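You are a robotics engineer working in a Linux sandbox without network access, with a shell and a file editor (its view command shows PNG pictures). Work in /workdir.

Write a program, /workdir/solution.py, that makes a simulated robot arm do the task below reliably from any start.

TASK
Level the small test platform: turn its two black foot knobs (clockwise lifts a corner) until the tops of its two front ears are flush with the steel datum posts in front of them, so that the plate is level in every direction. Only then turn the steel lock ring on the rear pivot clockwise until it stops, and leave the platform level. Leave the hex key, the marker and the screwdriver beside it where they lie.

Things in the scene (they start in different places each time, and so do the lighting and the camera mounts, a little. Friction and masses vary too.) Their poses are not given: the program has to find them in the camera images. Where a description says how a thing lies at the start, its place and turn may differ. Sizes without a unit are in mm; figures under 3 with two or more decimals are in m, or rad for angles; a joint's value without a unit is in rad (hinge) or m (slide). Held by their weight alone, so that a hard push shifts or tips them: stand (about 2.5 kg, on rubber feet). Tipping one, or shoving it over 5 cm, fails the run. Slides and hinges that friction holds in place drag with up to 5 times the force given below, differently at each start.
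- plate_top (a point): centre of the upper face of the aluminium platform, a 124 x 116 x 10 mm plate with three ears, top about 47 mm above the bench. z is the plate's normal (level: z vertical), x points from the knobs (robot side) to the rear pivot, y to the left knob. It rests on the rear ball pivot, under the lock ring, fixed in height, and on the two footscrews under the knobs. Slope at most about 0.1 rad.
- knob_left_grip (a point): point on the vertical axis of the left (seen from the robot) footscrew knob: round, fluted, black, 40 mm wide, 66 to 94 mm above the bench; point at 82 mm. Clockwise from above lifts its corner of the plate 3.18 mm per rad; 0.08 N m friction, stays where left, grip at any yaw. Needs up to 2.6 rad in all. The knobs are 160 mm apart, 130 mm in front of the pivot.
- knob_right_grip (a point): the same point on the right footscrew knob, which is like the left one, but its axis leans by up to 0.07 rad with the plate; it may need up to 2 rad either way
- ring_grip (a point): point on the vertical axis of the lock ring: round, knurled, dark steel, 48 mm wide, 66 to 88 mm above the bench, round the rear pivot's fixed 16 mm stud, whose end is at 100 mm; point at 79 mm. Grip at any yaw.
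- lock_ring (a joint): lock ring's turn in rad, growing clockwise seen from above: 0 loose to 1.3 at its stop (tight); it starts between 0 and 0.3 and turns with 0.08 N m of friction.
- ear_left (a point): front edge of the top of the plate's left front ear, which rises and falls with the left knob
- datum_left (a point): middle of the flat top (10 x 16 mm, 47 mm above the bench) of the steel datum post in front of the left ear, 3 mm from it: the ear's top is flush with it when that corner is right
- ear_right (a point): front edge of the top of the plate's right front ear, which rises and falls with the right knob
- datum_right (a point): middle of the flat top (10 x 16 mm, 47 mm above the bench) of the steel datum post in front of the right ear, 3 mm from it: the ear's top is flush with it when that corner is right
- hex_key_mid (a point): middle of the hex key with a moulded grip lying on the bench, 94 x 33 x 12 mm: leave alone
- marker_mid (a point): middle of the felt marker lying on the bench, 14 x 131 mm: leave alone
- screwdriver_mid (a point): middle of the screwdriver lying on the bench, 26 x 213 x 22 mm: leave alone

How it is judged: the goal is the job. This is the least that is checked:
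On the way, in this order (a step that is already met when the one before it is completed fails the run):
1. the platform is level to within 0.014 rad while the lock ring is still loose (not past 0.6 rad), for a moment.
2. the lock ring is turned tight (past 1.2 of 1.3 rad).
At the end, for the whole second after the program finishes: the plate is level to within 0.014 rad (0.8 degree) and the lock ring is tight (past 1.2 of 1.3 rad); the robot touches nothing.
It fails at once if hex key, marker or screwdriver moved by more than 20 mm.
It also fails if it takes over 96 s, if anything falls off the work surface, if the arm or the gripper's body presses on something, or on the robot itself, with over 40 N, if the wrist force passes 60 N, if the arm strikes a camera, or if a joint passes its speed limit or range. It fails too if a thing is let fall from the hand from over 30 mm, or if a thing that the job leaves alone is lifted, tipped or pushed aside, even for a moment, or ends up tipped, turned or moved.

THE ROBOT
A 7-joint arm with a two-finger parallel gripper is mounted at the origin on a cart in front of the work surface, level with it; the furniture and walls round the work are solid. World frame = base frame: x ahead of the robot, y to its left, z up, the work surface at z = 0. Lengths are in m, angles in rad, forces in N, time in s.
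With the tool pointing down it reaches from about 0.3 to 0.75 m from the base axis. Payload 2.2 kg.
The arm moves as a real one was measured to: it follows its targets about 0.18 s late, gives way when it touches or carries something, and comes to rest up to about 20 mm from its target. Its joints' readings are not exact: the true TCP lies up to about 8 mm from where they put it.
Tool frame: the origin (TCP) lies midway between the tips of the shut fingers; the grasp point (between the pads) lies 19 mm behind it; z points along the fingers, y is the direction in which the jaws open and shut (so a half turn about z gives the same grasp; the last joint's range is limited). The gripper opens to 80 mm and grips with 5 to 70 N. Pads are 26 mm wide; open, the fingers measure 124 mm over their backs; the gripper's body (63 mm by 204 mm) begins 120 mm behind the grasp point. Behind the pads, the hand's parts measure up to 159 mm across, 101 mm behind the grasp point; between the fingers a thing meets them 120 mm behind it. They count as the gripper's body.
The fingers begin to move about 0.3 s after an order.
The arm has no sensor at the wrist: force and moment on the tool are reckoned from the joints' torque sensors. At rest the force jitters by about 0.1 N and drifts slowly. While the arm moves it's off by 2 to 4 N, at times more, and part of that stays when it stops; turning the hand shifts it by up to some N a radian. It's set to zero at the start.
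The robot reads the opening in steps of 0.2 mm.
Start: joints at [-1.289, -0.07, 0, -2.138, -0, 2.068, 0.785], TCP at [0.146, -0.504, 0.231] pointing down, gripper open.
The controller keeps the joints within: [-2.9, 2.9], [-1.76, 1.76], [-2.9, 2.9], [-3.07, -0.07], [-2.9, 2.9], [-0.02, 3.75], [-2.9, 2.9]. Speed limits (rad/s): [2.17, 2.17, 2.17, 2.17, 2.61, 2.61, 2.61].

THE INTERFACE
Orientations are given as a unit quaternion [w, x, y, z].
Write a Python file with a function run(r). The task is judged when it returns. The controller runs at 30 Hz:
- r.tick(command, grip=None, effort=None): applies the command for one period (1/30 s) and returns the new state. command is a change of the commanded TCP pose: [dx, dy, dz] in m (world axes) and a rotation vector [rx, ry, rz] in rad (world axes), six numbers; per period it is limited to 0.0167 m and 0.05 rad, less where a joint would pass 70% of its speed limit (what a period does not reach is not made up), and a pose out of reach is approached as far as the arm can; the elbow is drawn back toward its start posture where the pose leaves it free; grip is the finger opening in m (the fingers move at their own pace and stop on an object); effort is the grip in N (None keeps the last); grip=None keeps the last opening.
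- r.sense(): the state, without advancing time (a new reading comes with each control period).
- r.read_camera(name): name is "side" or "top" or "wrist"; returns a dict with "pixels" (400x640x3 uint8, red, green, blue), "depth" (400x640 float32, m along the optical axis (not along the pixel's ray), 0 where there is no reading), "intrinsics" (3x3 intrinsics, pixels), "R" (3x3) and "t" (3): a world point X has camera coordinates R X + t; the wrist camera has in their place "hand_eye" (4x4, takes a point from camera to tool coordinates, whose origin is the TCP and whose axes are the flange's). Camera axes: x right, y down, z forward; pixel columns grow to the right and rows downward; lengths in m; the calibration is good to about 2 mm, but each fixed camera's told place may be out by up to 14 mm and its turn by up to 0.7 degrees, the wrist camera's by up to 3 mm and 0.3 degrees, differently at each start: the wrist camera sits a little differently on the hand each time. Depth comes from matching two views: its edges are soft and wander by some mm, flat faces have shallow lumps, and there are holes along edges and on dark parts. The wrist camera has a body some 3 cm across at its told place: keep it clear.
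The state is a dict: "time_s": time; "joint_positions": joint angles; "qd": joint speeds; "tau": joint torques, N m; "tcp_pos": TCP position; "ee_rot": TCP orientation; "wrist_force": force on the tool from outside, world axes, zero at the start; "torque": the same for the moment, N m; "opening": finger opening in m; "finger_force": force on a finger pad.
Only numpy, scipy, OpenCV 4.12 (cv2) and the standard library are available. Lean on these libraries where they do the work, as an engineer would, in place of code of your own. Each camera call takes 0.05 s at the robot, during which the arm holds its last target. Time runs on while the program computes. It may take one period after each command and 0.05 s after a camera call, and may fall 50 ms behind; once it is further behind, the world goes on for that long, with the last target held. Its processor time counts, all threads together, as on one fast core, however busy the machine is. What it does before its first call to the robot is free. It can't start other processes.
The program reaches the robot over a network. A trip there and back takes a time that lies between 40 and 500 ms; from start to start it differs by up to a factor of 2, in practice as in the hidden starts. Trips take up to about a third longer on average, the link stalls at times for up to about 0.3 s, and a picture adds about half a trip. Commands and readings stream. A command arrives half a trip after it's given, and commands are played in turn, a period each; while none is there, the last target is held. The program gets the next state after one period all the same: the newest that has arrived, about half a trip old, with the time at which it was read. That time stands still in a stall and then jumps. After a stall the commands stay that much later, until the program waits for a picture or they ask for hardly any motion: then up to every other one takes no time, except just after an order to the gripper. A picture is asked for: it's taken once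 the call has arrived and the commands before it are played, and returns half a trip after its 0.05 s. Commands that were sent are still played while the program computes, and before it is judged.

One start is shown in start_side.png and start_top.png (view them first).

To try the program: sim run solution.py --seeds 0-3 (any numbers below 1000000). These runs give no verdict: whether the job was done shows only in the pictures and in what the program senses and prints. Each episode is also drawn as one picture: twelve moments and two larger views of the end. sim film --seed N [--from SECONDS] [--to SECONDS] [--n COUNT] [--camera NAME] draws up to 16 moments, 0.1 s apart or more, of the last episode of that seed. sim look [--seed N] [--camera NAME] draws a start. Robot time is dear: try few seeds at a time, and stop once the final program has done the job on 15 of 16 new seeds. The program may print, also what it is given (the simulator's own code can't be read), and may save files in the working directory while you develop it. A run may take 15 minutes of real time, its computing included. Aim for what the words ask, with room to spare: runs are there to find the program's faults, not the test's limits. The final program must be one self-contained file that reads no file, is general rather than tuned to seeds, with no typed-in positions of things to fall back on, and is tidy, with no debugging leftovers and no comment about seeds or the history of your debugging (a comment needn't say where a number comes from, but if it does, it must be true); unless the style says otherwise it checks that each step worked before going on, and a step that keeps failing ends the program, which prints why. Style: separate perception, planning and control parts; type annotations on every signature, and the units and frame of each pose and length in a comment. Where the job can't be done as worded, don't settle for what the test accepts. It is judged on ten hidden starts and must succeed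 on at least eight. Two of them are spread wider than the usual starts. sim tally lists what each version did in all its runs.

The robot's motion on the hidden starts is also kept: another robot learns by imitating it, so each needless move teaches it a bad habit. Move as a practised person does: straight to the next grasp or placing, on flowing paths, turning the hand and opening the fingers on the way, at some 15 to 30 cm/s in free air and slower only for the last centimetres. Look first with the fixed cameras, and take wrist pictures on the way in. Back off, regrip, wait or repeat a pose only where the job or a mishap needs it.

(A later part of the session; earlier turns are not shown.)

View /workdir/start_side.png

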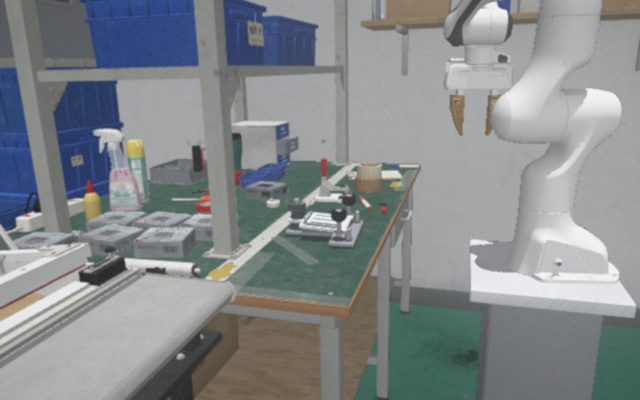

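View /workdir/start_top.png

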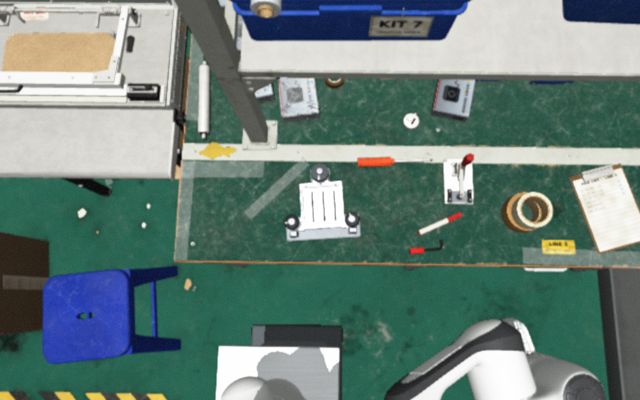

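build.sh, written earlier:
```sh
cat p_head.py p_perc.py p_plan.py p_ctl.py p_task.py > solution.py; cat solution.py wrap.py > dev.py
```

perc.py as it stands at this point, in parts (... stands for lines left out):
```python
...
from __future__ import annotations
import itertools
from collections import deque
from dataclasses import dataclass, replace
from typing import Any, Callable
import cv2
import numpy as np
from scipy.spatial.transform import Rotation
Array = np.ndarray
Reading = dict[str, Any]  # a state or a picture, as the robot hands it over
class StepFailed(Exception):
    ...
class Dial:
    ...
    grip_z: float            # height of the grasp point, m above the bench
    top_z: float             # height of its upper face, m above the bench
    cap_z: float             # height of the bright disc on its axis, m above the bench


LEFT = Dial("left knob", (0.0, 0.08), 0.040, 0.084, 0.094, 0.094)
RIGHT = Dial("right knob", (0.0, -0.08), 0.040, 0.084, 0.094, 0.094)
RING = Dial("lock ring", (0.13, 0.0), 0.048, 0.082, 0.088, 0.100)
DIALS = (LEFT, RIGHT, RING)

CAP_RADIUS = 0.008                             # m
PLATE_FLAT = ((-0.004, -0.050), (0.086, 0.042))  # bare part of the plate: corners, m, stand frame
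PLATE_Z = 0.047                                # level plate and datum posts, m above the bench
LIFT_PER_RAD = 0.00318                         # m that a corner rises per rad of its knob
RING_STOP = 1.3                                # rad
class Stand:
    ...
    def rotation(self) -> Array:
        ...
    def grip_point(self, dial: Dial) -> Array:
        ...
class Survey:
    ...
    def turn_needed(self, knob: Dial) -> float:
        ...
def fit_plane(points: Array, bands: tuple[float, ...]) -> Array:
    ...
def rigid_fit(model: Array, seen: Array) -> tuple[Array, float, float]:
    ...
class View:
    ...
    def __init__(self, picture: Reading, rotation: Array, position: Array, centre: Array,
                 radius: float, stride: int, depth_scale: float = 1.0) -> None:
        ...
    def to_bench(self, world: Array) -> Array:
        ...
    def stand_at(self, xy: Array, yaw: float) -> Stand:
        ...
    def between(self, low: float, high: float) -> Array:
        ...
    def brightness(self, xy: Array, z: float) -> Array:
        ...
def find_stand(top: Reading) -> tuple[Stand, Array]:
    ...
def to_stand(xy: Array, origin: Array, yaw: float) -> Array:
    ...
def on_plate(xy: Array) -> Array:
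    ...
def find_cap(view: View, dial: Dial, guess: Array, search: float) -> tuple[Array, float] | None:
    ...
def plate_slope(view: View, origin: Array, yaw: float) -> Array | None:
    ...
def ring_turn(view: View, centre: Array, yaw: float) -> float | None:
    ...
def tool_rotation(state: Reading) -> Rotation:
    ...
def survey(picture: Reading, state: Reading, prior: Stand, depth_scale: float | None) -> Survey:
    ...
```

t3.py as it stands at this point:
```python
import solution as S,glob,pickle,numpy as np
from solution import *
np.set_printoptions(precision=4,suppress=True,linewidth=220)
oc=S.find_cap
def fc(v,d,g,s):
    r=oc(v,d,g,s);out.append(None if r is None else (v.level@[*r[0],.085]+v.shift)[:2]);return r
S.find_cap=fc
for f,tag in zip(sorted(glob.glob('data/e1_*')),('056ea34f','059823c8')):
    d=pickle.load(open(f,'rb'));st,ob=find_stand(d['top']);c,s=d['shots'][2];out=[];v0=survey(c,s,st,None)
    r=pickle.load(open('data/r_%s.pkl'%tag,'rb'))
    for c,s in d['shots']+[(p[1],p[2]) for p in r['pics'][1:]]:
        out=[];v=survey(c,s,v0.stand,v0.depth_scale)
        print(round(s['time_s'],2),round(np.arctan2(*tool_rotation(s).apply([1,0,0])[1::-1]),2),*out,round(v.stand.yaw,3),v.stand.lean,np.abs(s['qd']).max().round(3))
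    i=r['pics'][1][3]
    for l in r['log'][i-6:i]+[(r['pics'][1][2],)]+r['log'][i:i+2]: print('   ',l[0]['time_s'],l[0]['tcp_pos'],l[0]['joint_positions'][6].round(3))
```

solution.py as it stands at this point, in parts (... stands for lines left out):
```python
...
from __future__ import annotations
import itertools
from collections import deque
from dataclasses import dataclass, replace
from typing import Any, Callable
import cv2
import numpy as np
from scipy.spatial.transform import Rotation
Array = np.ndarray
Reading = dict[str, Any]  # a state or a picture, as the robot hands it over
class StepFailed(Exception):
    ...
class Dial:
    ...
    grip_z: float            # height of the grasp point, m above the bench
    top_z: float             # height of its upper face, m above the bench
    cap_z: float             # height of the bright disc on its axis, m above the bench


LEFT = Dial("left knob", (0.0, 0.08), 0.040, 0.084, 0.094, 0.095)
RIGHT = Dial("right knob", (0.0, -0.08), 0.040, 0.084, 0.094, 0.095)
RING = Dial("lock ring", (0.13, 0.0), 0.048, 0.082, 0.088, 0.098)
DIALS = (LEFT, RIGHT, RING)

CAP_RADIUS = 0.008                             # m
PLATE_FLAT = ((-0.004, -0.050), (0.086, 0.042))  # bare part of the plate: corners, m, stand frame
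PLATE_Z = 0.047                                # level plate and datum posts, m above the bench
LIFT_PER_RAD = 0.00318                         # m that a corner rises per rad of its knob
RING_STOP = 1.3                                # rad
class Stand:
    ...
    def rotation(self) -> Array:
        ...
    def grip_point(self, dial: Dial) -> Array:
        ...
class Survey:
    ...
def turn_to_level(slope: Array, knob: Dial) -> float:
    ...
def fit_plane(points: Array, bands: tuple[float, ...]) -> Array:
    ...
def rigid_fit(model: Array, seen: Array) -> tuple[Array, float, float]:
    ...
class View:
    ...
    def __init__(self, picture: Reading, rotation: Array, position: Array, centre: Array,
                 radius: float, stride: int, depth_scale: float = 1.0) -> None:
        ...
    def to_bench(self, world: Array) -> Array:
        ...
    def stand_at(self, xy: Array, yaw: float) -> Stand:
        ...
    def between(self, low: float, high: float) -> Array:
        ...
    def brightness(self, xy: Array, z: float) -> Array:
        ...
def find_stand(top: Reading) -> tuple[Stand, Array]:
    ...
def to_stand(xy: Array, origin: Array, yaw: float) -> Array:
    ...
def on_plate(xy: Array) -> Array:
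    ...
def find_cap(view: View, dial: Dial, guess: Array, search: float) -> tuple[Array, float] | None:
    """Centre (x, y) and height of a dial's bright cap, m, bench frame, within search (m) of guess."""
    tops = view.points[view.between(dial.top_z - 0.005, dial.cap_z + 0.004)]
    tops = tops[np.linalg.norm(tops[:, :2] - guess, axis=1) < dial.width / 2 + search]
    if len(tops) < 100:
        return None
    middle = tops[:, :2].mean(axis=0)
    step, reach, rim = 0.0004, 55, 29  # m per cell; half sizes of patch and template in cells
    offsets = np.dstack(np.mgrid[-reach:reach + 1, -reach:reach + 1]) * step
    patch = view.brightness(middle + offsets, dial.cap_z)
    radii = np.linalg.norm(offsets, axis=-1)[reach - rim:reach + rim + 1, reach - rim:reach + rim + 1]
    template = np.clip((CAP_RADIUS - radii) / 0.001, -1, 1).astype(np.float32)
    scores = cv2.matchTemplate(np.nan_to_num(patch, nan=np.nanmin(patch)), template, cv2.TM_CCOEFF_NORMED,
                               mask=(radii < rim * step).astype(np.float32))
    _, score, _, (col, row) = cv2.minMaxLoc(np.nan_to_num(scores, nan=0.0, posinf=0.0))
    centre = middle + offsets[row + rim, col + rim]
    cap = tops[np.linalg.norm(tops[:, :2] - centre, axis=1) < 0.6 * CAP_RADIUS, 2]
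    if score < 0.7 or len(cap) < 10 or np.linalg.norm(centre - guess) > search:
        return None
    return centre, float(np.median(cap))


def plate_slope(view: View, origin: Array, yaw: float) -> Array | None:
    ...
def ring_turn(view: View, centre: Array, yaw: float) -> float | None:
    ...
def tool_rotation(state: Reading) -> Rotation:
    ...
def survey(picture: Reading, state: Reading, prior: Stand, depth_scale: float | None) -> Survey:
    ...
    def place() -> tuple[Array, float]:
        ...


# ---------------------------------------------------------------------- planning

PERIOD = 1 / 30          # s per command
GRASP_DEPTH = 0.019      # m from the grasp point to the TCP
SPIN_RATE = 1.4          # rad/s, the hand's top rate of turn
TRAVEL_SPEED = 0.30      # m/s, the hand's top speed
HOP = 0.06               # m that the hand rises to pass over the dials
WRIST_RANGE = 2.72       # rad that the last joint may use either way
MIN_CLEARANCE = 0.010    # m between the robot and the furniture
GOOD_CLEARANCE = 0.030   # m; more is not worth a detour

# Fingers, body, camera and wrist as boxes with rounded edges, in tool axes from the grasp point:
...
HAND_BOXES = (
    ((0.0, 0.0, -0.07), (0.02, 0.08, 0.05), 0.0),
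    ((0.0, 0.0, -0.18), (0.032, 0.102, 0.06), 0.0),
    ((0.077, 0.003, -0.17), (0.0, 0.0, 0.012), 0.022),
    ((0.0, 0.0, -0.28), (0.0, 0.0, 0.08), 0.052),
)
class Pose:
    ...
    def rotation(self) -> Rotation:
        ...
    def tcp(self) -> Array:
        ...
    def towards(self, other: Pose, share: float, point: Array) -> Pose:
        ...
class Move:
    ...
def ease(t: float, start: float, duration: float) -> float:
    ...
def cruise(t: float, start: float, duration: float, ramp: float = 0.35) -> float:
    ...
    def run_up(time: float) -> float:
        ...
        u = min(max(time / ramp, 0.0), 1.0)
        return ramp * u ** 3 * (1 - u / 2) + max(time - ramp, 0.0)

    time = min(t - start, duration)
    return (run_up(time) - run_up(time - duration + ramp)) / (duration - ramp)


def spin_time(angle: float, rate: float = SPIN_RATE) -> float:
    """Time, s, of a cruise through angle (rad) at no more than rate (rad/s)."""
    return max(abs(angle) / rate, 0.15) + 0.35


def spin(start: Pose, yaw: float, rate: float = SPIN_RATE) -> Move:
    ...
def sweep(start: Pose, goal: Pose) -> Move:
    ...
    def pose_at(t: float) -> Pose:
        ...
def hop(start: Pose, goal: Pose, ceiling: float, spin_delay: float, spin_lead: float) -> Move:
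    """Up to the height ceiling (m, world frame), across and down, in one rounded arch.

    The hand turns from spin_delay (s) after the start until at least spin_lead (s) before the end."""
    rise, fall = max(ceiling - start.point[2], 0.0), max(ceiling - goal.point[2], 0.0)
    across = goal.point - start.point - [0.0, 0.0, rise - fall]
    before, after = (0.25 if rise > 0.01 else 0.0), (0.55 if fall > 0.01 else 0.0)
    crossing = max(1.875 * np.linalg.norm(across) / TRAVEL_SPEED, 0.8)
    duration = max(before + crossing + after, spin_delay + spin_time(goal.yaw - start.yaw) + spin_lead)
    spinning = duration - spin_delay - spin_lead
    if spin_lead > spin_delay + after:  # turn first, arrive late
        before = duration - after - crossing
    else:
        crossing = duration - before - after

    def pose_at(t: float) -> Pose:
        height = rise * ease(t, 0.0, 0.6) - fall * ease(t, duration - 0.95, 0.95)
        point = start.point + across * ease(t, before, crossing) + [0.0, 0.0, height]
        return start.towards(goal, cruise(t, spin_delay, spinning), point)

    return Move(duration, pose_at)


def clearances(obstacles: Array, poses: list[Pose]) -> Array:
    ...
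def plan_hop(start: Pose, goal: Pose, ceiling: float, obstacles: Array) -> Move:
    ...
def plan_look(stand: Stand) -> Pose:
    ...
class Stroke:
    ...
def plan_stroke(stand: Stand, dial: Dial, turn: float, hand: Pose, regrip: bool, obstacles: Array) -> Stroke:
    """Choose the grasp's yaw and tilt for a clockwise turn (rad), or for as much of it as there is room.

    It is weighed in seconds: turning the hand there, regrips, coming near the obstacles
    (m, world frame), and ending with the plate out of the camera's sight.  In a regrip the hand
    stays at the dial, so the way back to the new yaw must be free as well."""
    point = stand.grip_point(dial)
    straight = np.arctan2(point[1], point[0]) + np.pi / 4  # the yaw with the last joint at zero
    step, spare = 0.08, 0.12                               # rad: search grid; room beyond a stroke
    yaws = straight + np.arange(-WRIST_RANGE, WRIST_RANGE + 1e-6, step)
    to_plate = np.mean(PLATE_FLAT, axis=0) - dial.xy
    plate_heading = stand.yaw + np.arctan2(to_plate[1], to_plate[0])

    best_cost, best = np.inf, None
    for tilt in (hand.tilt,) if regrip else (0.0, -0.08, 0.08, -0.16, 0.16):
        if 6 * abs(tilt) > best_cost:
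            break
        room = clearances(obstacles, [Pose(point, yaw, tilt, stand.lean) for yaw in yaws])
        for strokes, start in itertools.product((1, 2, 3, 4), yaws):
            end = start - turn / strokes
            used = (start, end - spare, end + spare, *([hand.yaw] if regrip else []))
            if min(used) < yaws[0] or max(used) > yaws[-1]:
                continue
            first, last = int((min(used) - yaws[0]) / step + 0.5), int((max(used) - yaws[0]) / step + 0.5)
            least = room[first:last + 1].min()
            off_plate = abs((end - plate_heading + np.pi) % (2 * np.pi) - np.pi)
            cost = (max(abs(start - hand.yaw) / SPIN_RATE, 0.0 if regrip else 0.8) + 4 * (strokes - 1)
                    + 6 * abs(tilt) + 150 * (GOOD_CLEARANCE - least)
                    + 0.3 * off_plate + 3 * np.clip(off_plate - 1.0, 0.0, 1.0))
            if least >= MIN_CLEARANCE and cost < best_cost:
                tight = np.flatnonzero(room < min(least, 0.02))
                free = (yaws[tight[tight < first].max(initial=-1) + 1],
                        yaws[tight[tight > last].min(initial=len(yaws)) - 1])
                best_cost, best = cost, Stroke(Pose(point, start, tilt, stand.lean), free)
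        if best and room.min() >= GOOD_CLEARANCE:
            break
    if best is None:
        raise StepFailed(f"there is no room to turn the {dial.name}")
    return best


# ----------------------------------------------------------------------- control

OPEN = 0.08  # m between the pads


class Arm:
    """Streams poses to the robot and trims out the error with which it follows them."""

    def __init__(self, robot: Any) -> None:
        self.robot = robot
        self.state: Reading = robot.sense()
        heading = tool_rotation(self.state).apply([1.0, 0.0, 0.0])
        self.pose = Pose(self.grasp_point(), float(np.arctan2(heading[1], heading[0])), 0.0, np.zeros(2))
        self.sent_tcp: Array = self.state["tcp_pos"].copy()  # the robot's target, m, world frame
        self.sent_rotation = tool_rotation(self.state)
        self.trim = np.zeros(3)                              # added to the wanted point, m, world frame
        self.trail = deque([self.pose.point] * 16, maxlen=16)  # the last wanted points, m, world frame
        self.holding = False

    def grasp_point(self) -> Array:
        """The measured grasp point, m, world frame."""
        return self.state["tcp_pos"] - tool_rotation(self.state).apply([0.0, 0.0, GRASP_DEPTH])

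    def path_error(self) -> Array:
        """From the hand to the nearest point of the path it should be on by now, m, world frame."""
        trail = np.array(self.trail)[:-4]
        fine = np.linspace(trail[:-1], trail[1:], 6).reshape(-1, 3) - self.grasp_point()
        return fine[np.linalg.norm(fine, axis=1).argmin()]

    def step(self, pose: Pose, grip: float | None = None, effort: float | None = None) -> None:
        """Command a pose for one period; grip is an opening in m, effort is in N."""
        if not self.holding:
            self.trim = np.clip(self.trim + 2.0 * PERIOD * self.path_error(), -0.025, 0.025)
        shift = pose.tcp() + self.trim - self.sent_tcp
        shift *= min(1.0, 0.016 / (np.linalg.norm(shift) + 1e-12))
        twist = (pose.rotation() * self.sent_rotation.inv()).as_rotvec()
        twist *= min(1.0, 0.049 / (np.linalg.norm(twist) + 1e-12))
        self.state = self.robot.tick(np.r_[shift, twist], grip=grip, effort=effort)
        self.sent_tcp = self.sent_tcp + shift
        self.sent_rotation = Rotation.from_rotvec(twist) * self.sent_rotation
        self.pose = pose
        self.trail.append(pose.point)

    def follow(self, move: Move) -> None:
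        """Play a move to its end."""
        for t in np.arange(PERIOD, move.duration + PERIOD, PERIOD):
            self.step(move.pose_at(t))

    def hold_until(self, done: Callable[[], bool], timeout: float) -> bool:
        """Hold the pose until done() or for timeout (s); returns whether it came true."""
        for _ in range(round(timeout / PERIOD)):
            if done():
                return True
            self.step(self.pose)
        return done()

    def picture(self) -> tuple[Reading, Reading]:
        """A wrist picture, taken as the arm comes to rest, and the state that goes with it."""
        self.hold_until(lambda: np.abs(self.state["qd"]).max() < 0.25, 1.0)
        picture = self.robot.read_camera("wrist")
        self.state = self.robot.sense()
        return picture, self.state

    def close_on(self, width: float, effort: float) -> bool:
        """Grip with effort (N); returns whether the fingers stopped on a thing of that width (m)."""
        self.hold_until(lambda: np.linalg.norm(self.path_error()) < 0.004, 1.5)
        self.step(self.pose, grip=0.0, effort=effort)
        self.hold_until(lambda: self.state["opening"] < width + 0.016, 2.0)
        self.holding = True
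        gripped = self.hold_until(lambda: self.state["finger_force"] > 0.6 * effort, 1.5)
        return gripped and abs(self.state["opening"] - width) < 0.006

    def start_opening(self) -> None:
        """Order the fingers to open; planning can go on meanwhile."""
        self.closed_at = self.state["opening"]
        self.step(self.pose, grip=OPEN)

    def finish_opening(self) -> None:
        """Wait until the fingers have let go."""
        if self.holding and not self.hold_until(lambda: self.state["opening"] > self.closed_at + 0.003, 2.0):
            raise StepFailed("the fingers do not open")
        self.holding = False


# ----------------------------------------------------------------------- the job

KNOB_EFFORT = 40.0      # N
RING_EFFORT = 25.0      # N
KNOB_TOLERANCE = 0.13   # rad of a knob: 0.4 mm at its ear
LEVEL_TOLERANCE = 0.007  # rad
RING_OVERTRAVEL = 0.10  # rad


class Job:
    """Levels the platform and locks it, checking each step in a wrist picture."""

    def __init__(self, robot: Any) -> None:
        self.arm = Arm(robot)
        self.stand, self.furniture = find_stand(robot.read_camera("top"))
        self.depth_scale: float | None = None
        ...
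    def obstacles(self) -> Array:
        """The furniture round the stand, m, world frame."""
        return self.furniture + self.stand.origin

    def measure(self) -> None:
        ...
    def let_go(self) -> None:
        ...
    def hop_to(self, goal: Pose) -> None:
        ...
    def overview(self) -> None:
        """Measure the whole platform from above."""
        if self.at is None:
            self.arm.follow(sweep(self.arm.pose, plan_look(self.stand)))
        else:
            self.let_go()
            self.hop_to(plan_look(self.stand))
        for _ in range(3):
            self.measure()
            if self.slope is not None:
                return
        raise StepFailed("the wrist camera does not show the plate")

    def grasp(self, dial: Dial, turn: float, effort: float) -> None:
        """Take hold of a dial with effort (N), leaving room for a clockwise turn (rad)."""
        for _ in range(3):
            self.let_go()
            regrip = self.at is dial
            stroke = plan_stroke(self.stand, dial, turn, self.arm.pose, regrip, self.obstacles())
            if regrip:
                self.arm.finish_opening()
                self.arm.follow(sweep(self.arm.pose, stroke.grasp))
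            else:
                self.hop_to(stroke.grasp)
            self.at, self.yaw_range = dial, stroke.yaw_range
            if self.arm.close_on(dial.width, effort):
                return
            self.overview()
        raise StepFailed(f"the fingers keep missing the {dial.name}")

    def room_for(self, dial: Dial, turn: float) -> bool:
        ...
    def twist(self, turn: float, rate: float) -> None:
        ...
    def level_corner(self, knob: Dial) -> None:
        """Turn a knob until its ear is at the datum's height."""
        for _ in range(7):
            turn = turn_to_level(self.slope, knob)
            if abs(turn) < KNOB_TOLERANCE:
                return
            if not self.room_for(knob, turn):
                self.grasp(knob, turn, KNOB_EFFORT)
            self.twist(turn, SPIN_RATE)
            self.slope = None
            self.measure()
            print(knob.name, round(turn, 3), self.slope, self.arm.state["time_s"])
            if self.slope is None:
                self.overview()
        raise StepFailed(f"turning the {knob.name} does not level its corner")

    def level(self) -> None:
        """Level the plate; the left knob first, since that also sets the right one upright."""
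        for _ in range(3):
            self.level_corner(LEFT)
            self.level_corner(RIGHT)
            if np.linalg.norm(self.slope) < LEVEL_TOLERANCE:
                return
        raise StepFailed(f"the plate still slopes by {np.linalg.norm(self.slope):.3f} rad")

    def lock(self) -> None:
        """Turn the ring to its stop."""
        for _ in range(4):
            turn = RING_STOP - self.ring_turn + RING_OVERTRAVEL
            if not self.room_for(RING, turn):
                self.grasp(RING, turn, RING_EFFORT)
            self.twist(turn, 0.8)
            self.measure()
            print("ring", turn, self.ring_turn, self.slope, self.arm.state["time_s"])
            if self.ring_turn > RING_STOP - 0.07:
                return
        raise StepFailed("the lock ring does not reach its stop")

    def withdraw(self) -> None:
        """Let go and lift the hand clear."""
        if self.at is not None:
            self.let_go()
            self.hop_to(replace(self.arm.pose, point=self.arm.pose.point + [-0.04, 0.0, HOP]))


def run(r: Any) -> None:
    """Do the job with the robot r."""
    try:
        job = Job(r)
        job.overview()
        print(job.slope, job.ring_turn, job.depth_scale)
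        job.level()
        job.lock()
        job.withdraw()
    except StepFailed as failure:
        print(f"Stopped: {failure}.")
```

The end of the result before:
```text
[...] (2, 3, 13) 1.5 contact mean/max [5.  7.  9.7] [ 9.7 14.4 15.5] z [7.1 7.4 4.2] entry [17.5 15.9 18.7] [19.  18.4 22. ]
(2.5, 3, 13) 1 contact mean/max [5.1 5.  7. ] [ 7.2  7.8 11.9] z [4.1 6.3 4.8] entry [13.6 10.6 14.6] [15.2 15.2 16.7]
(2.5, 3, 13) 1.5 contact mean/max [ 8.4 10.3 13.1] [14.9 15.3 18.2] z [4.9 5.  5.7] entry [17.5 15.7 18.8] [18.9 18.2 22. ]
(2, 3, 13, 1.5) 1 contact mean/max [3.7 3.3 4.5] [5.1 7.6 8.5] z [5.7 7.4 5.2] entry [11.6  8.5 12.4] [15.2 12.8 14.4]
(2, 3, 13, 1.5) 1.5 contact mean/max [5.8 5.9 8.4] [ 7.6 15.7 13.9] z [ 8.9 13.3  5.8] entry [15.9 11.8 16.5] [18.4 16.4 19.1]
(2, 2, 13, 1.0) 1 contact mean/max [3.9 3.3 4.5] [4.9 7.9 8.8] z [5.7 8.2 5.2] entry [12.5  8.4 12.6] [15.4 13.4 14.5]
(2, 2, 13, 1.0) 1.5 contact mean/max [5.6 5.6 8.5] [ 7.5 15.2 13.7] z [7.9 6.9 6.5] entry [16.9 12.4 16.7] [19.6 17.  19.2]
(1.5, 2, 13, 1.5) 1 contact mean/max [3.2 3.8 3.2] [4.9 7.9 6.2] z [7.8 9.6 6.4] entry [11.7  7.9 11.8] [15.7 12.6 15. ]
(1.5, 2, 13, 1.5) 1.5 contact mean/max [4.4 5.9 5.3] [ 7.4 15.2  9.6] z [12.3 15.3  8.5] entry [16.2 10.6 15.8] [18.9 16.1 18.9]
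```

```bash
cd /workdir; python3 - <<'E'
s=open('p_head.py').read()
s=s.replace('0.088, 0.098)','0.088, 0.100)')
open('p_head.py','w').write(s)
s=open('p_perc.py').read()
i=s.index('    step, reach, rim =');j=s.index('    cap = tops[')
s=s[:i]+'''    step, reach, rim = 0.0004, 70, 44  # m per cell; half sizes of patch and template in cells
    offsets = np.dstack(np.mgrid[-reach:reach + 1, -reach:reach + 1]) * step

    # Edge directions are matched, not brightness, so that a shadow across the cap does no harm.
    edges = np.nan_to_num(np.dstack(np.gradient(view.brightness(middle + offsets, dial.cap_z), step)))
    edges /= np.linalg.norm(edges, axis=-1, keepdims=True) + 30.0
    # Seen at a slant, the outline of a raised cap is a circle drawn out towards the camera.
    foot = (view.position[:2] - middle) * (dial.cap_z - dial.top_z) / (view.position[2] - dial.top_z)
    cells = offsets[reach - rim:reach + rim + 1, reach - rim:reach + rim + 1]
    inward = np.clip(cells @ foot / (foot @ foot + 1e-12), 0, 1)[..., None] * foot - cells
    distance = np.linalg.norm(inward, axis=-1, keepdims=True) + 1e-9
    outline = np.exp(-((distance - CAP_RADIUS) / 0.0008) ** 2)
    template = inward / distance * outline / outline.sum()
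    scores = cv2.matchTemplate(edges.astype(np.float32), template.astype(np.float32), cv2.TM_CCORR)
    _, score, _, (col, row) = cv2.minMaxLoc(scores)
    centre = middle + offsets[row + rim, col + rim]
'''+s[j:]
s=s.replace('score < 0.7','score < 0.4')
open('p_perc.py','w').write(s)
E
sh build.sh; sed 's/^    cap = tops\[/    SC.append(round(score,2))\n    cap = tops[/; s/^Array = /SC=[]\nArray = /' solution.py > sol_dbg.py; sed -i 's/import solution as S/import sol_dbg as S/; s/from solution/from sol_dbg/; s/out=\[\];v=survey/out=[];SC.clear();v=survey/; s/v.stand.lean,np.abs(s\[.qd.\]).max().round(3))/v.ring_turn and round(v.ring_turn,3),SC,[round(float(np.linalg.norm(out[i]-out[j])),4) for i,j in((0,1),(0,2),(1,2)) if out[i] is not None and out[j] is not None],round(v.depth_scale,4))/; /for l in r/d' t3.py; python3 t3.py
```

```text
4.29 0.14 [0.5033 0.051 ] [ 0.5216 -0.1036] [ 0.6454 -0.01  ] 0.146 0.242 [0.87, 0.86, 0.5] [0.1557, 0.1546, 0.1552] 1.0091
6.49 0.16 [0.5029 0.0535] [ 0.5221 -0.1015] None 0.14 None [0.86, 0.87, 0.32] [0.1562] 1.0091
9.49 1.71 [0.5042 0.0498] [ 0.5236 -0.1045] [ 0.6507 -0.0141] 0.14 0.35 [0.86, 0.86, 0.5] [0.1556, 0.1598, 0.156] 1.0091
12.48 -3.0 [0.5075 0.0519] [ 0.5269 -0.1025] None 0.14 None [0.86, 0.86, 0.36] [0.1557] 1.0091
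14.68 -3.0 [0.5074 0.053 ] [ 0.5268 -0.1014] None 0.14 None [0.86, 0.86, 0.23] [0.1557] 1.0091
14.87 -3.0 [0.5072 0.0532] [ 0.5268 -0.1014] None 0.14 None [0.86, 0.85, 0.23] [0.1558] 1.0091
18.25 2.48 [0.5057 0.05  ] None None 0.14 None [0.88] [] 1.0091
20.66 2.44 [0.5067 0.0499] [ 0.5258 -0.1047] None 0.14 None [0.85, 0.85, 0.31] [0.1558] 1.0091
3.13 1.71 [0.5064 0.0487] [ 0.5271 -0.1057] [ 0.6535 -0.0125] 0.157 0.297 [0.86, 0.87, 0.56] [0.1558, 0.1593, 0.157] 1.0091
9.2 -1.13 [0.5047 0.0569] None None 0.14 None [0.86, 0.25] [] 1.0091
15.72 0.32 [0.5043 0.0544] [ 0.526  -0.1031] None 0.137 None [0.47, 0.87, 0.21] [0.159] 1.0091
20.72 -0.94 [0.5043 0.0571] None None 0.14 None [0.86, 0.25] [] 1.0091
21.77 -0.5 [0.5032 0.057 ] [ 0.5275 -0.1016] None 0.152 None [0.86, 0.85] [0.1604] 1.0091
27.73 -0.1 None None [ 0.6396 -0.0024] 0.14 1.503 [0.58] [] 1.0091
4.23 -0.37 [0.5745 0.0134] [ 0.5138 -0.1299] [ 0.6657 -0.1097] -0.382 0.165 [0.89, 0.88, 0.64] [0.1556, 0.1532, 0.1532] 0.9939
6.42 -0.37 [0.5744 0.0152] [ 0.514  -0.1289] [ 0.6672 -0.1086] -0.376 0.166 [0.88, 0.85, 0.49] [0.1563, 0.1547, 0.1545] 0.9939
9.43 1.17 [0.577  0.0131] [ 0.5166 -0.1305] [ 0.668  -0.1099] -0.382 0.167 [0.88, 0.88, 0.6] [0.1558, 0.153, 0.1528] 0.9939
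12.43 2.74 [0.5799 0.0162] [ 0.5195 -0.127 ] [ 0.671  -0.1063] -0.38 0.172 [0.88, 0.87, 0.62] [0.1555, 0.1527, 0.1529] 0.9939
14.62 2.74 [0.5802 0.0177] [ 0.5196 -0.1261] None -0.382 None [0.87, 0.87, 0.31] [0.1561] 0.9939
14.8 2.74 [0.5802 0.0181] [ 0.5197 -0.1258] None -0.382 None [0.88, 0.87, 0.29] [0.1561] 0.9939
18.2 1.94 [0.5787 0.015 ] None None -0.382 None [0.88, 0.25] [] 0.9939
20.58 1.9 [0.5799 0.0133] [ 0.5192 -0.13  ] [ 0.6703 -0.1089] -0.382 0.158 [0.88, 0.88, 0.57] [0.1557, 0.152, 0.1525] 0.9939
2.89 1.17 [0.5792 0.0112] [ 0.5199 -0.1328] [ 0.6711 -0.111 ] -0.374 0.171 [0.88, 0.88, 0.62] [0.1557, 0.1529, 0.1527] 0.9939
7.04 1.22 [0.5739 0.0104] [ 0.5123 -0.1322] [ 0.6639 -0.113 ] -0.389 0.173 [0.89, 0.88, 0.62] [0.1553, 0.1527, 0.1528] 0.9939
12.61 -1.44 [0.5738 0.0195] None None -0.382 None [0.88, 0.18] [] 0.9939
17.43 -0.29 [0.5745 0.0156] [ 0.5152 -0.132 ] None -0.382 None [0.49, 0.87, 0.19] [0.1591] 0.9939
21.91 -1.51 [0.5747 0.0203] None None -0.382 None [0.86, 0.25, 0.28] [] 0.9939
22.91 -1.14 [0.5734 0.0195] [ 0.5157 -0.1297] None -0.369 None [0.87, 0.87, 0.23] [0.16] 0.9939
29.08 -0.71 None None [ 0.6657 -0.1029] -0.382 1.286 [0.73] [] 0.9939
```

```bash
cd /workdir; python3 - <<'E'
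import pickle,cv2,numpy as np,glob
ims=[]
for tag,f,cs in(('056ea34f',sorted(glob.glob('data/e1_*'))[0],None),('059823c8',sorted(glob.glob('data/e1_*'))[1],None)):
    r=pickle.load(open('data/r_%s.pkl'%tag,'rb'));d=pickle.load(open(f,'rb'));row=[]
    for im,(u,v) in((r['pics'][1][1]['pixels'],(478,185)),(r['pics'][-1][1]['pixels'],(316,270)),(d['shots'][3][0]['pixels'],(285,340)),(d['shots'][2][0]['pixels'],(500,260))):
        row.append(cv2.resize(im[v-55:v+55,u-55:u+55,::-1],None,fx=4,fy=4,interpolation=cv2.INTER_CUBIC))
    ims.append(np.hstack(row))
cv2.imwrite('pics/a.png',np.vstack(ims))
E
```

View /workdir/pics/a.png

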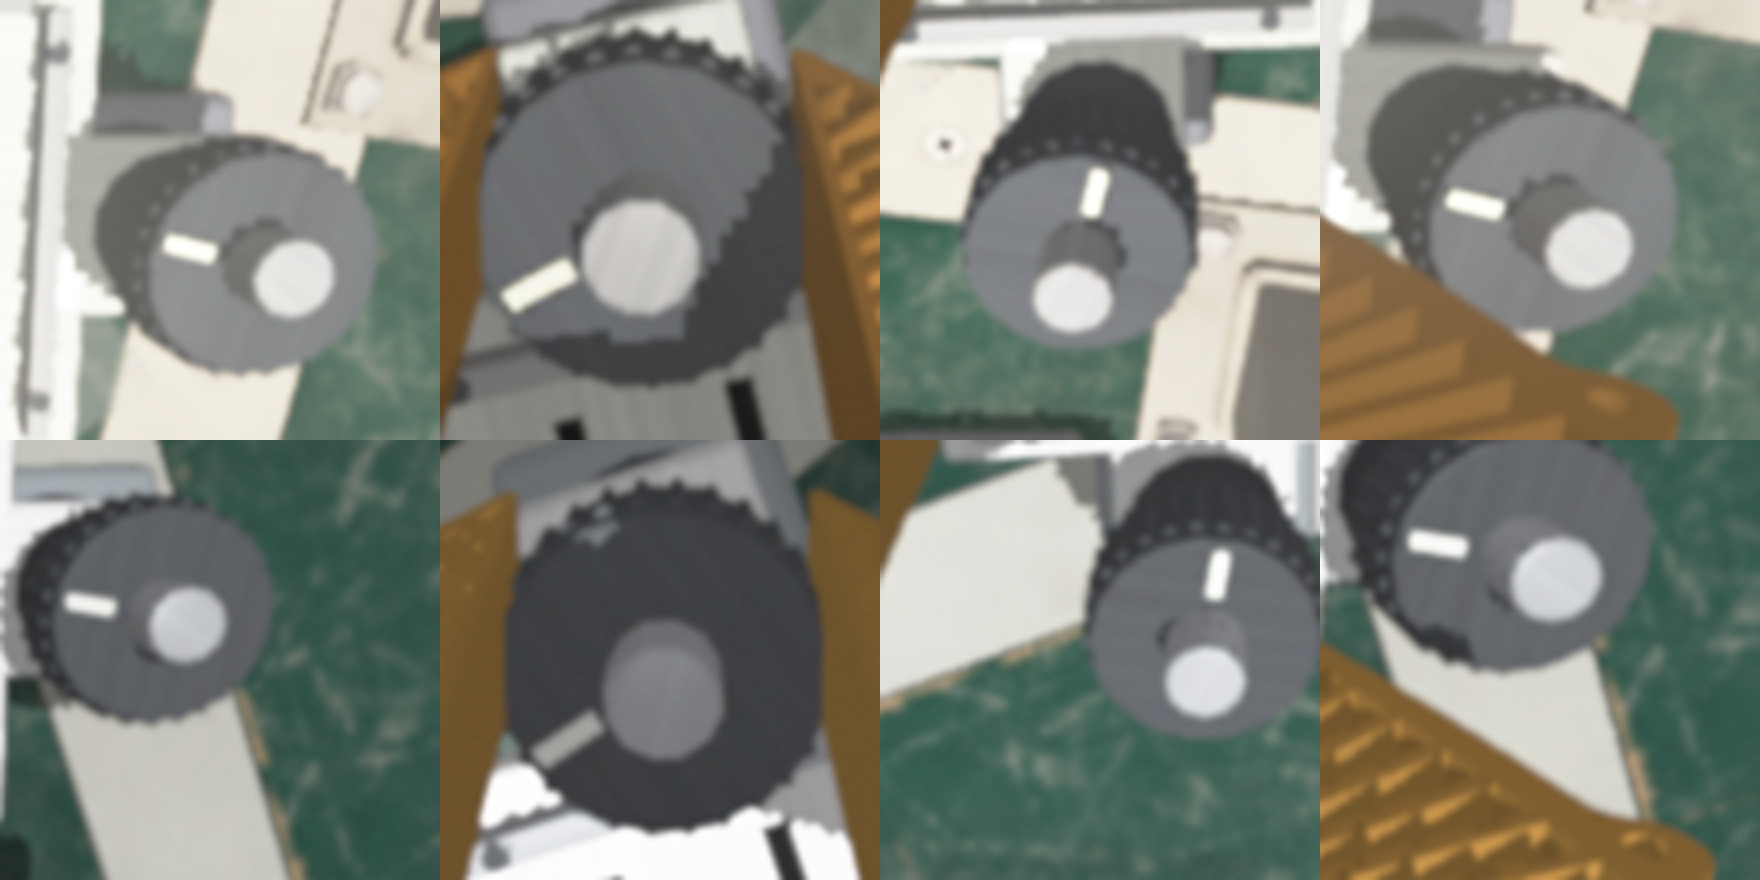

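```bash
cd /workdir; python3 - <<'E'
s=open('p_perc.py').read()
i=s.index('    # Seen at a slant');j=s.index('    distance = np.linalg.norm(inward')
s=s[:i]+'    inward = -offsets[reach - rim:reach + rim + 1, reach - rim:reach + rim + 1]\n'+s[j:]
s=s.replace('0.0004, 70, 44','0.0004, 52, 25').replace('score < 0.4','score < 0.55')
open('p_perc.py','w').write(s)

s=open('p_plan.py').read()
s=s.replace("(0.55 if fall > 0.01 else 0.0)","(0.7 if fall > 0.01 else 0.0)").replace("ease(t, duration - 0.95, 0.95)","ease(t, duration - 1.05, 1.05)")
i=s.index('def spin_time');j=s.index('def sweep')
s=s[:i]+'''def spin_time(angle: float) -> float:
    """Time, s, that the hand needs to turn through angle (rad)."""
    return max(abs(angle) / SPIN_RATE, 0.15) + 0.35


def spin(start: Pose, yaw: float) -> Move:
    """Turn the hand about the upright through its grasp point to yaw (rad)."""
    duration = spin_time(yaw - start.yaw)
    return Move(duration, lambda t: replace(start, yaw=start.yaw + (yaw - start.yaw) * cruise(t, 0.0, duration)))


def tighten(start: Pose, brisk: float, turn: float) -> Move:
    """Turn the hand clockwise by turn (rad): briskly for the first brisk (rad), then at a creep."""
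    quick_time = min(brisk, turn) / 0.75 + 0.2
    quick = max(min(brisk, turn) - CREEP_RATE * quick_time, 0.0)  # rad on top of the creep
    return Move((turn - quick) / CREEP_RATE, lambda t: replace(
        start, yaw=start.yaw - min(CREEP_RATE * t + quick * cruise(t, 0.0, quick_time), turn)))


'''+s[j:]
s=s.replace("TRAVEL_SPEED = 0.30 ","CREEP_RATE = 0.25        # rad/s, when it feels for a stop\nTRAVEL_SPEED = 0.30 ")
open('p_plan.py','w').write(s)
E
cat > p_ctl.py <<'E'
# ----------------------------------------------------------------------- control

OPEN = 0.08         # m between the pads
STOP_TORQUE = 0.35  # N m on top of the friction that tells of a hard stop


class Arm:
    """Streams poses to the robot; on the way to a grasp it trims out the error of following them."""

    def __init__(self, robot: Any) -> None:
        self.robot = robot
        self.state: Reading = robot.sense()
        heading = tool_rotation(self.state).apply([1.0, 0.0, 0.0])
        self.pose = Pose(self.grasp_point(), float(np.arctan2(heading[1], heading[0])), 0.0, np.zeros(2))
        self.sent_tcp: Array = self.state["tcp_pos"].copy()    # the robot's target, m, world frame
        self.sent_rotation = tool_rotation(self.state)
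        self.trim = np.zeros(3)                                # added to the wanted point, m, world frame
        self.trail = deque([self.pose.point] * 16, maxlen=16)  # the last wanted points, m, world frame
        self.aiming = False                                    # whether the trim is being adjusted
        self.holding = False                                   # whether the fingers are told to grip

    def grasp_point(self) -> Array:
        """The measured grasp point, m, world frame."""
        return self.state["tcp_pos"] - tool_rotation(self.state).apply([0.0, 0.0, GRASP_DEPTH])

    def path_error(self) -> Array:
        """From the hand to the nearest point of the path it should be on by now, m, world frame."""
        trail = np.array(self.trail)[:-4]
        gaps = np.linspace(trail[:-1], trail[1:], 6).reshape(-1, 3) - self.grasp_point()
        return gaps[np.linalg.norm(gaps, axis=1).argmin()]

    def step(self, pose: Pose, grip: float | None = None, effort: float | None = None) -> None:
        """Command a pose for one period; grip is an opening in m, effort is in N."""
        if self.aiming:
            # The error while crossing is mostly lag, which passes, so the trim leaks meanwhile.
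            crossing = np.linalg.norm((pose.point - self.trail[-13])[:2]) > 0.004
            rate = 1.6 * self.path_error() - (2.5 * self.trim if crossing else 0.0)
            self.trim = np.clip(self.trim + rate * PERIOD, -0.025, 0.025)
        shift = pose.tcp() + self.trim - self.sent_tcp
        shift *= min(1.0, 0.016 / (np.linalg.norm(shift) + 1e-12))
        twist = (pose.rotation() * self.sent_rotation.inv()).as_rotvec()
        twist *= min(1.0, 0.049 / (np.linalg.norm(twist) + 1e-12))
        self.state = self.robot.tick(np.r_[shift, twist], grip=grip, effort=effort)
        self.sent_tcp = self.sent_tcp + shift
        self.sent_rotation = Rotation.from_rotvec(twist) * self.sent_rotation
        self.pose = pose
        self.trail.append(pose.point)

    def follow(self, move: Move, until: Callable[[], bool] = lambda: False) -> bool:
        """Play a move to its end, or until() comes true; returns whether it did."""
        for t in np.arange(PERIOD, move.duration + PERIOD, PERIOD):
            self.step(move.pose_at(t))
            if until():
                return True
        return False

    def hold_until(self, done: Callable[[], bool], timeout: float) -> bool:
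        """Hold the pose until done() or for timeout (s); returns whether it came true."""
        pose = self.pose
        return done() or self.follow(Move(timeout, lambda t: pose), done)

    def turn_to_stop(self, move: Move, watch_from: float) -> bool:
        """Play a clockwise turn until it meets a stop, felt for from the yaw watch_from (rad) on."""
        torques: deque[float] = deque(maxlen=20)  # N m about world z

        def resisted() -> bool:
            torques.append(self.state["torque"][2])
            if self.pose.yaw > watch_from or len(torques) < 8:
                return False
            smooth = np.convolve(torques, np.ones(4) / 4, "valid")
            return bool(smooth[-1] - smooth.min() > STOP_TORQUE)

        return self.follow(move, resisted) or self.hold_until(resisted, 0.3)

    def picture(self) -> tuple[Reading, Reading]:
        """A wrist picture, taken as the arm comes to rest, and the state that goes with it."""
        self.hold_until(lambda: np.abs(self.state["qd"][[1, 3, 5, 6]]).max() < 0.12, 1.0)
        picture = self.robot.read_camera("wrist")
        self.state = self.robot.sense()
        return picture, self.state

    def close_on(self, width: float, effort: float) -> bool:
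        """Grip with effort (N); returns whether the fingers stopped on a thing of that width (m)."""
        self.hold_until(lambda: np.linalg.norm(self.path_error()) < 0.007, 1.5)
        self.step(self.pose, grip=0.0, effort=effort)
        self.holding = True
        self.hold_until(lambda: self.state["opening"] < width + 0.016, 2.0)
        self.aiming = False
        gripped = self.hold_until(lambda: self.state["finger_force"] > 0.6 * effort, 1.5)
        return gripped and -0.011 < self.state["opening"] - width < 0.004  # the pads are soft

    def start_opening(self) -> None:
        """Order the fingers to open; planning can go on meanwhile."""
        if self.holding:
            self.step(self.pose, grip=OPEN)
            self.holding = False

    def finish_opening(self) -> None:
        """Wait until the fingers have let go."""
        if not self.hold_until(lambda: self.state["finger_force"] < 1.0, 2.0):
            raise StepFailed("the fingers do not open")


E
cat > p_task.py <<'E'
# ----------------------------------------------------------------------- the job

KNOB_EFFORT = 40.0       # N
RING_EFFORT = 25.0       # N; less, so that the pads slip before the stand turns
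KNOB_SLACK = 0.05        # rad of the hand's turn that wrist and pads swallow
KNOB_TOLERANCE = 0.14    # rad of a knob: under 0.5 mm at its ear
LEVEL_TOLERANCE = 0.006  # rad
RING_TOLERANCE = 0.08    # rad


class Job:
    """Levels the platform and locks it, checking each step in a wrist picture."""

    def __init__(self, robot: Any) -> None:
        self.arm = Arm(robot)
        self.stand, self.furniture = find_stand(robot.read_camera("top"))
        self.depth_scale: float | None = None
        self.slope = np.zeros(2)     # rad, as in Survey
        self.ring_turn = 0.0         # rad, as in Survey
        self.at: Dial | None = None  # the dial that the fingers are round
        self.yaw_range = (0.0, 0.0)  # rad, as in Stroke

    def obstacles(self) -> Array:
        """The furniture round the stand, m, world frame."""
        return self.furniture + self.stand.origin

    def look(self) -> Survey:
        """Take a wrist picture from where the hand is, and keep the stand's place."""
        seen = survey(*self.arm.picture(), self.stand, self.depth_scale)
        self.stand, self.depth_scale = seen.stand, seen.depth_scale
        print("  %.2f" % self.arm.state["time_s"], self.at and self.at.name, None if seen.slope is None else (seen.slope.round(4), round(turn_to_level(seen.slope, LEFT), 2), round(turn_to_level(seen.slope, RIGHT), 2)), seen.ring_turn)
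        return seen

    def hop_to(self, goal: Pose, aim: bool = False) -> None:
        """Let go and take the hand over the dials to goal; with aim, as exactly as it can."""
        self.arm.start_opening()
        move = plan_hop(self.arm.pose, goal, self.stand.grip_point(LEFT)[2] + HOP, self.obstacles())
        self.arm.finish_opening()
        self.arm.aiming = aim
        self.arm.follow(move)
        self.at = None

    def overview(self) -> None:
        """Go above the platform and measure all of it."""
        if self.at is None:
            self.arm.follow(sweep(self.arm.pose, plan_look(self.stand)))
        else:
            self.hop_to(plan_look(self.stand))
        for _ in range(3):
            seen = self.look()
            if seen.slope is not None:
                self.slope = seen.slope
                self.ring_turn = self.ring_turn if seen.ring_turn is None else seen.ring_turn
                return
        raise StepFailed("the wrist camera does not show the plate")

    def measure_slope(self) -> None:
        """Measure the plate from where the hand is, or from above if the fingers hide it."""
        slope = self.look().slope
        if slope is None:
            self.overview()
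        else:
            self.slope = slope

    def grasp(self, dial: Dial, turn: float, effort: float) -> None:
        """Have hold of a dial with effort (N), with room for a clockwise turn (rad) or a part of it."""
        if self.at is dial and self.arm.holding and self.within_reach(turn) == turn:
            self.arm.step(self.arm.pose, grip=0.0, effort=effort)
            return
        for _ in range(3):
            self.arm.start_opening()
            regrip = self.at is dial
            stroke = plan_stroke(self.stand, dial, turn, self.arm.pose, regrip, self.obstacles())
            if regrip:
                self.arm.finish_opening()
                self.arm.aiming = True
                self.arm.follow(sweep(self.arm.pose, stroke.grasp))
            else:
                self.hop_to(stroke.grasp, aim=True)
            self.at, self.yaw_range = dial, stroke.yaw_range
            if self.arm.close_on(dial.width, effort):
                return
            self.overview()
        raise StepFailed(f"the fingers keep missing the {dial.name}")

    def within_reach(self, turn: float) -> float:
        """As much of a clockwise turn (rad) as the present grasp allows."""
        yaw = self.arm.pose.yaw
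        return min(max(turn, yaw - self.yaw_range[1]), yaw - self.yaw_range[0])

    def level_corner(self, knob: Dial) -> None:
        """Turn a knob until its ear is at the datum's height."""
        for attempt in itertools.count():
            turn = turn_to_level(self.slope, knob)
            if abs(turn) < KNOB_TOLERANCE:
                return
            if attempt == 6:
                raise StepFailed(f"turning the {knob.name} does not level its corner")
            turn += KNOB_SLACK * np.sign(turn)
            self.grasp(knob, turn, KNOB_EFFORT)
            self.arm.follow(spin(self.arm.pose, self.arm.pose.yaw - self.within_reach(turn)))
            self.measure_slope()

    def level(self) -> None:
        """Level the plate; the left knob first, since that also sets the right one upright."""
        for _ in range(3):
            self.level_corner(LEFT)
            self.level_corner(RIGHT)
            if self.at is RIGHT:  # a grip on this knob flexes the plate, so judge it let go
                self.arm.start_opening()
                self.arm.finish_opening()
                self.measure_slope()
            if np.linalg.norm(self.slope) < LEVEL_TOLERANCE:
                return
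        raise StepFailed(f"the plate still slopes by {np.linalg.norm(self.slope):.3f} rad")

    def lock(self) -> None:
        """Turn the ring until its stop is felt and its mark shows it tight."""
        effort = RING_EFFORT
        for _ in range(5):
            to_go = max(RING_STOP - self.ring_turn, 0.0)
            self.grasp(RING, to_go + 0.1, effort)
            start, turn = self.arm.pose, self.within_reach(to_go + 0.35)
            felt = self.arm.turn_to_stop(tighten(start, to_go - 0.03, turn), start.yaw - to_go + 0.15)
            print("  felt", felt, start.yaw - self.arm.pose.yaw - to_go)
            shown = self.look().ring_turn
            if shown is None:
                self.ring_turn += start.yaw - self.arm.pose.yaw
                self.overview()
            else:
                self.ring_turn = shown
            if self.ring_turn > RING_STOP - RING_TOLERANCE and (felt or to_go < RING_TOLERANCE):
                return
            if turn > to_go:
                effort = KNOB_EFFORT  # there was room to finish, so the pads slipped
        raise StepFailed("the lock ring does not reach its stop")

    def withdraw(self) -> None:
        """Let go and lift the hand clear."""
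        if self.at is not None:
            self.hop_to(replace(self.arm.pose, point=self.arm.pose.point + [-0.04, 0.0, HOP]))


def run(r: Any) -> None:
    """Do the job with the robot r."""
    try:
        job = Job(r)
        job.overview()
        job.level()
        job.lock()
        job.withdraw()
    except StepFailed as failure:
        print(f"Stopped: {failure}.")
E
sh build.sh; sed 's/^    cap = tops\[/    SC.append(round(score,2))\n    cap = tops[/; s/^Array = /SC=[]\nArray = /' solution.py > sol_dbg.py; python3 t3.py
```

```text
4.29 0.14 [0.5033 0.051 ] [ 0.5216 -0.1033] [ 0.6426 -0.0096] 0.141 0.233 [0.87, 0.85, 0.8] [0.1554, 0.1519, 0.153] 1.0092
6.49 0.16 [0.5033 0.0531] [ 0.5221 -0.1011] None 0.143 None [0.85, 0.86, 0.43] [0.1553] 1.0092
9.49 1.71 [0.5042 0.0498] [ 0.5235 -0.1041] [ 0.6435 -0.0105] 0.143 0.228 [0.86, 0.83, 0.83] [0.1551, 0.1518, 0.1522] 1.0092
12.48 -3.0 [0.5075 0.0519] [ 0.5269 -0.1025] [ 0.6469 -0.0087] 0.141 0.251 [0.85, 0.83, 0.85] [0.1557, 0.152, 0.1523] 1.0092
14.68 -3.0 [0.5073 0.0531] [ 0.5268 -0.1014] None 0.143 None [0.85, 0.81, 0.32] [0.1557] 1.0092
14.87 -3.0 [0.5074 0.0529] [ 0.5268 -0.1014] None 0.143 None [0.85, 0.81, 0.33] [0.1554] 1.0092
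18.25 2.48 [0.5057 0.05  ] None None 0.143 None [0.87] [] 1.0092
20.66 2.44 [0.5067 0.0495] [ 0.5258 -0.1047] None 0.143 None [0.84, 0.84, 0.31] [0.1554] 1.0092
3.13 1.71 [0.5064 0.0487] [ 0.5271 -0.1053] [ 0.6463 -0.0105] 0.151 0.24 [0.86, 0.85, 0.83] [0.1554, 0.1519, 0.1523] 1.0092
9.2 -1.13 [0.505  0.0568] None None 0.143 None [0.86, 0.52] [] 1.0092
15.72 0.32 None [ 0.526  -0.1033] None 0.143 None [0.48, 0.86, 0.24] [] 1.0092
20.72 -0.94 [0.5043 0.0569] None None 0.143 None [0.85, 0.32] [] 1.0092
21.77 -0.5 [0.5035 0.0569] [ 0.5275 -0.1012] None 0.151 None [0.85, 0.85] [0.1599] 1.0092
27.73 -0.1 None None [ 0.6432 -0.0027] 0.143 1.32 [0.73] [] 1.0092
4.23 -0.37 [0.5745 0.0131] [ 0.5138 -0.1299] [ 0.6645 -0.1093] -0.385 0.181 [0.88, 0.88, 0.85] [0.1553, 0.1519, 0.152] 0.9939
6.42 -0.37 [0.5744 0.0148] [ 0.5144 -0.1285] [ 0.6644 -0.1074] -0.385 0.187 [0.87, 0.85, 0.8] [0.1554, 0.1518, 0.1515] 0.9939
9.43 1.17 [0.577  0.0131] [ 0.517  -0.1305] [ 0.6672 -0.1095] -0.385 0.17 [0.87, 0.86, 0.87] [0.1556, 0.1522, 0.1517] 0.9939
12.43 2.74 [0.5799 0.0162] [ 0.5195 -0.127 ] [ 0.6698 -0.1059] -0.384 0.187 [0.88, 0.86, 0.87] [0.1555, 0.1516, 0.1518] 0.9939
14.62 2.74 [0.5798 0.0177] [ 0.5196 -0.1257] None -0.385 None [0.87, 0.85, 0.37] [0.1555] 0.9939
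14.8 2.74 [0.5798 0.0178] [ 0.5196 -0.1258] None -0.385 None [0.87, 0.85, 0.38] [0.1556] 0.9939
18.2 1.94 [0.5787 0.015 ] None None -0.385 None [0.88, 0.34] [] 0.9939
20.58 1.9 [0.5795 0.0133] [ 0.5192 -0.13  ] [ 0.6695 -0.1093] -0.386 0.2 [0.88, 0.88, 0.87] [0.1555, 0.1521, 0.1517] 0.9939
2.89 1.17 [0.5792 0.0112] [ 0.5199 -0.1324] [ 0.6703 -0.1106] -0.377 0.174 [0.88, 0.87, 0.87] [0.1553, 0.1521, 0.152] 0.9939
7.04 1.22 [0.5739 0.0104] [ 0.5127 -0.1322] [ 0.6631 -0.1126] -0.392 0.178 [0.89, 0.87, 0.87] [0.1552, 0.1519, 0.1517] 0.9939
12.61 -1.44 [0.5738 0.0196] None None -0.385 None [0.86, 0.19] [] 0.9939
17.43 -0.29 None [ 0.5152 -0.132 ] None -0.385 None [0.5, 0.86, 0.24] [] 0.9939
21.91 -1.51 [0.5747 0.0199] None None -0.385 None [0.84, 0.27, 0.34] [] 0.9939
22.91 -1.14 [0.5738 0.0195] [ 0.5157 -0.1293] None -0.373 None [0.85, 0.87, 0.17] [0.1598] 0.9939
29.08 -0.71 None None [ 0.6668 -0.1037] -0.385 1.215 [0.73] [] 0.9939
```

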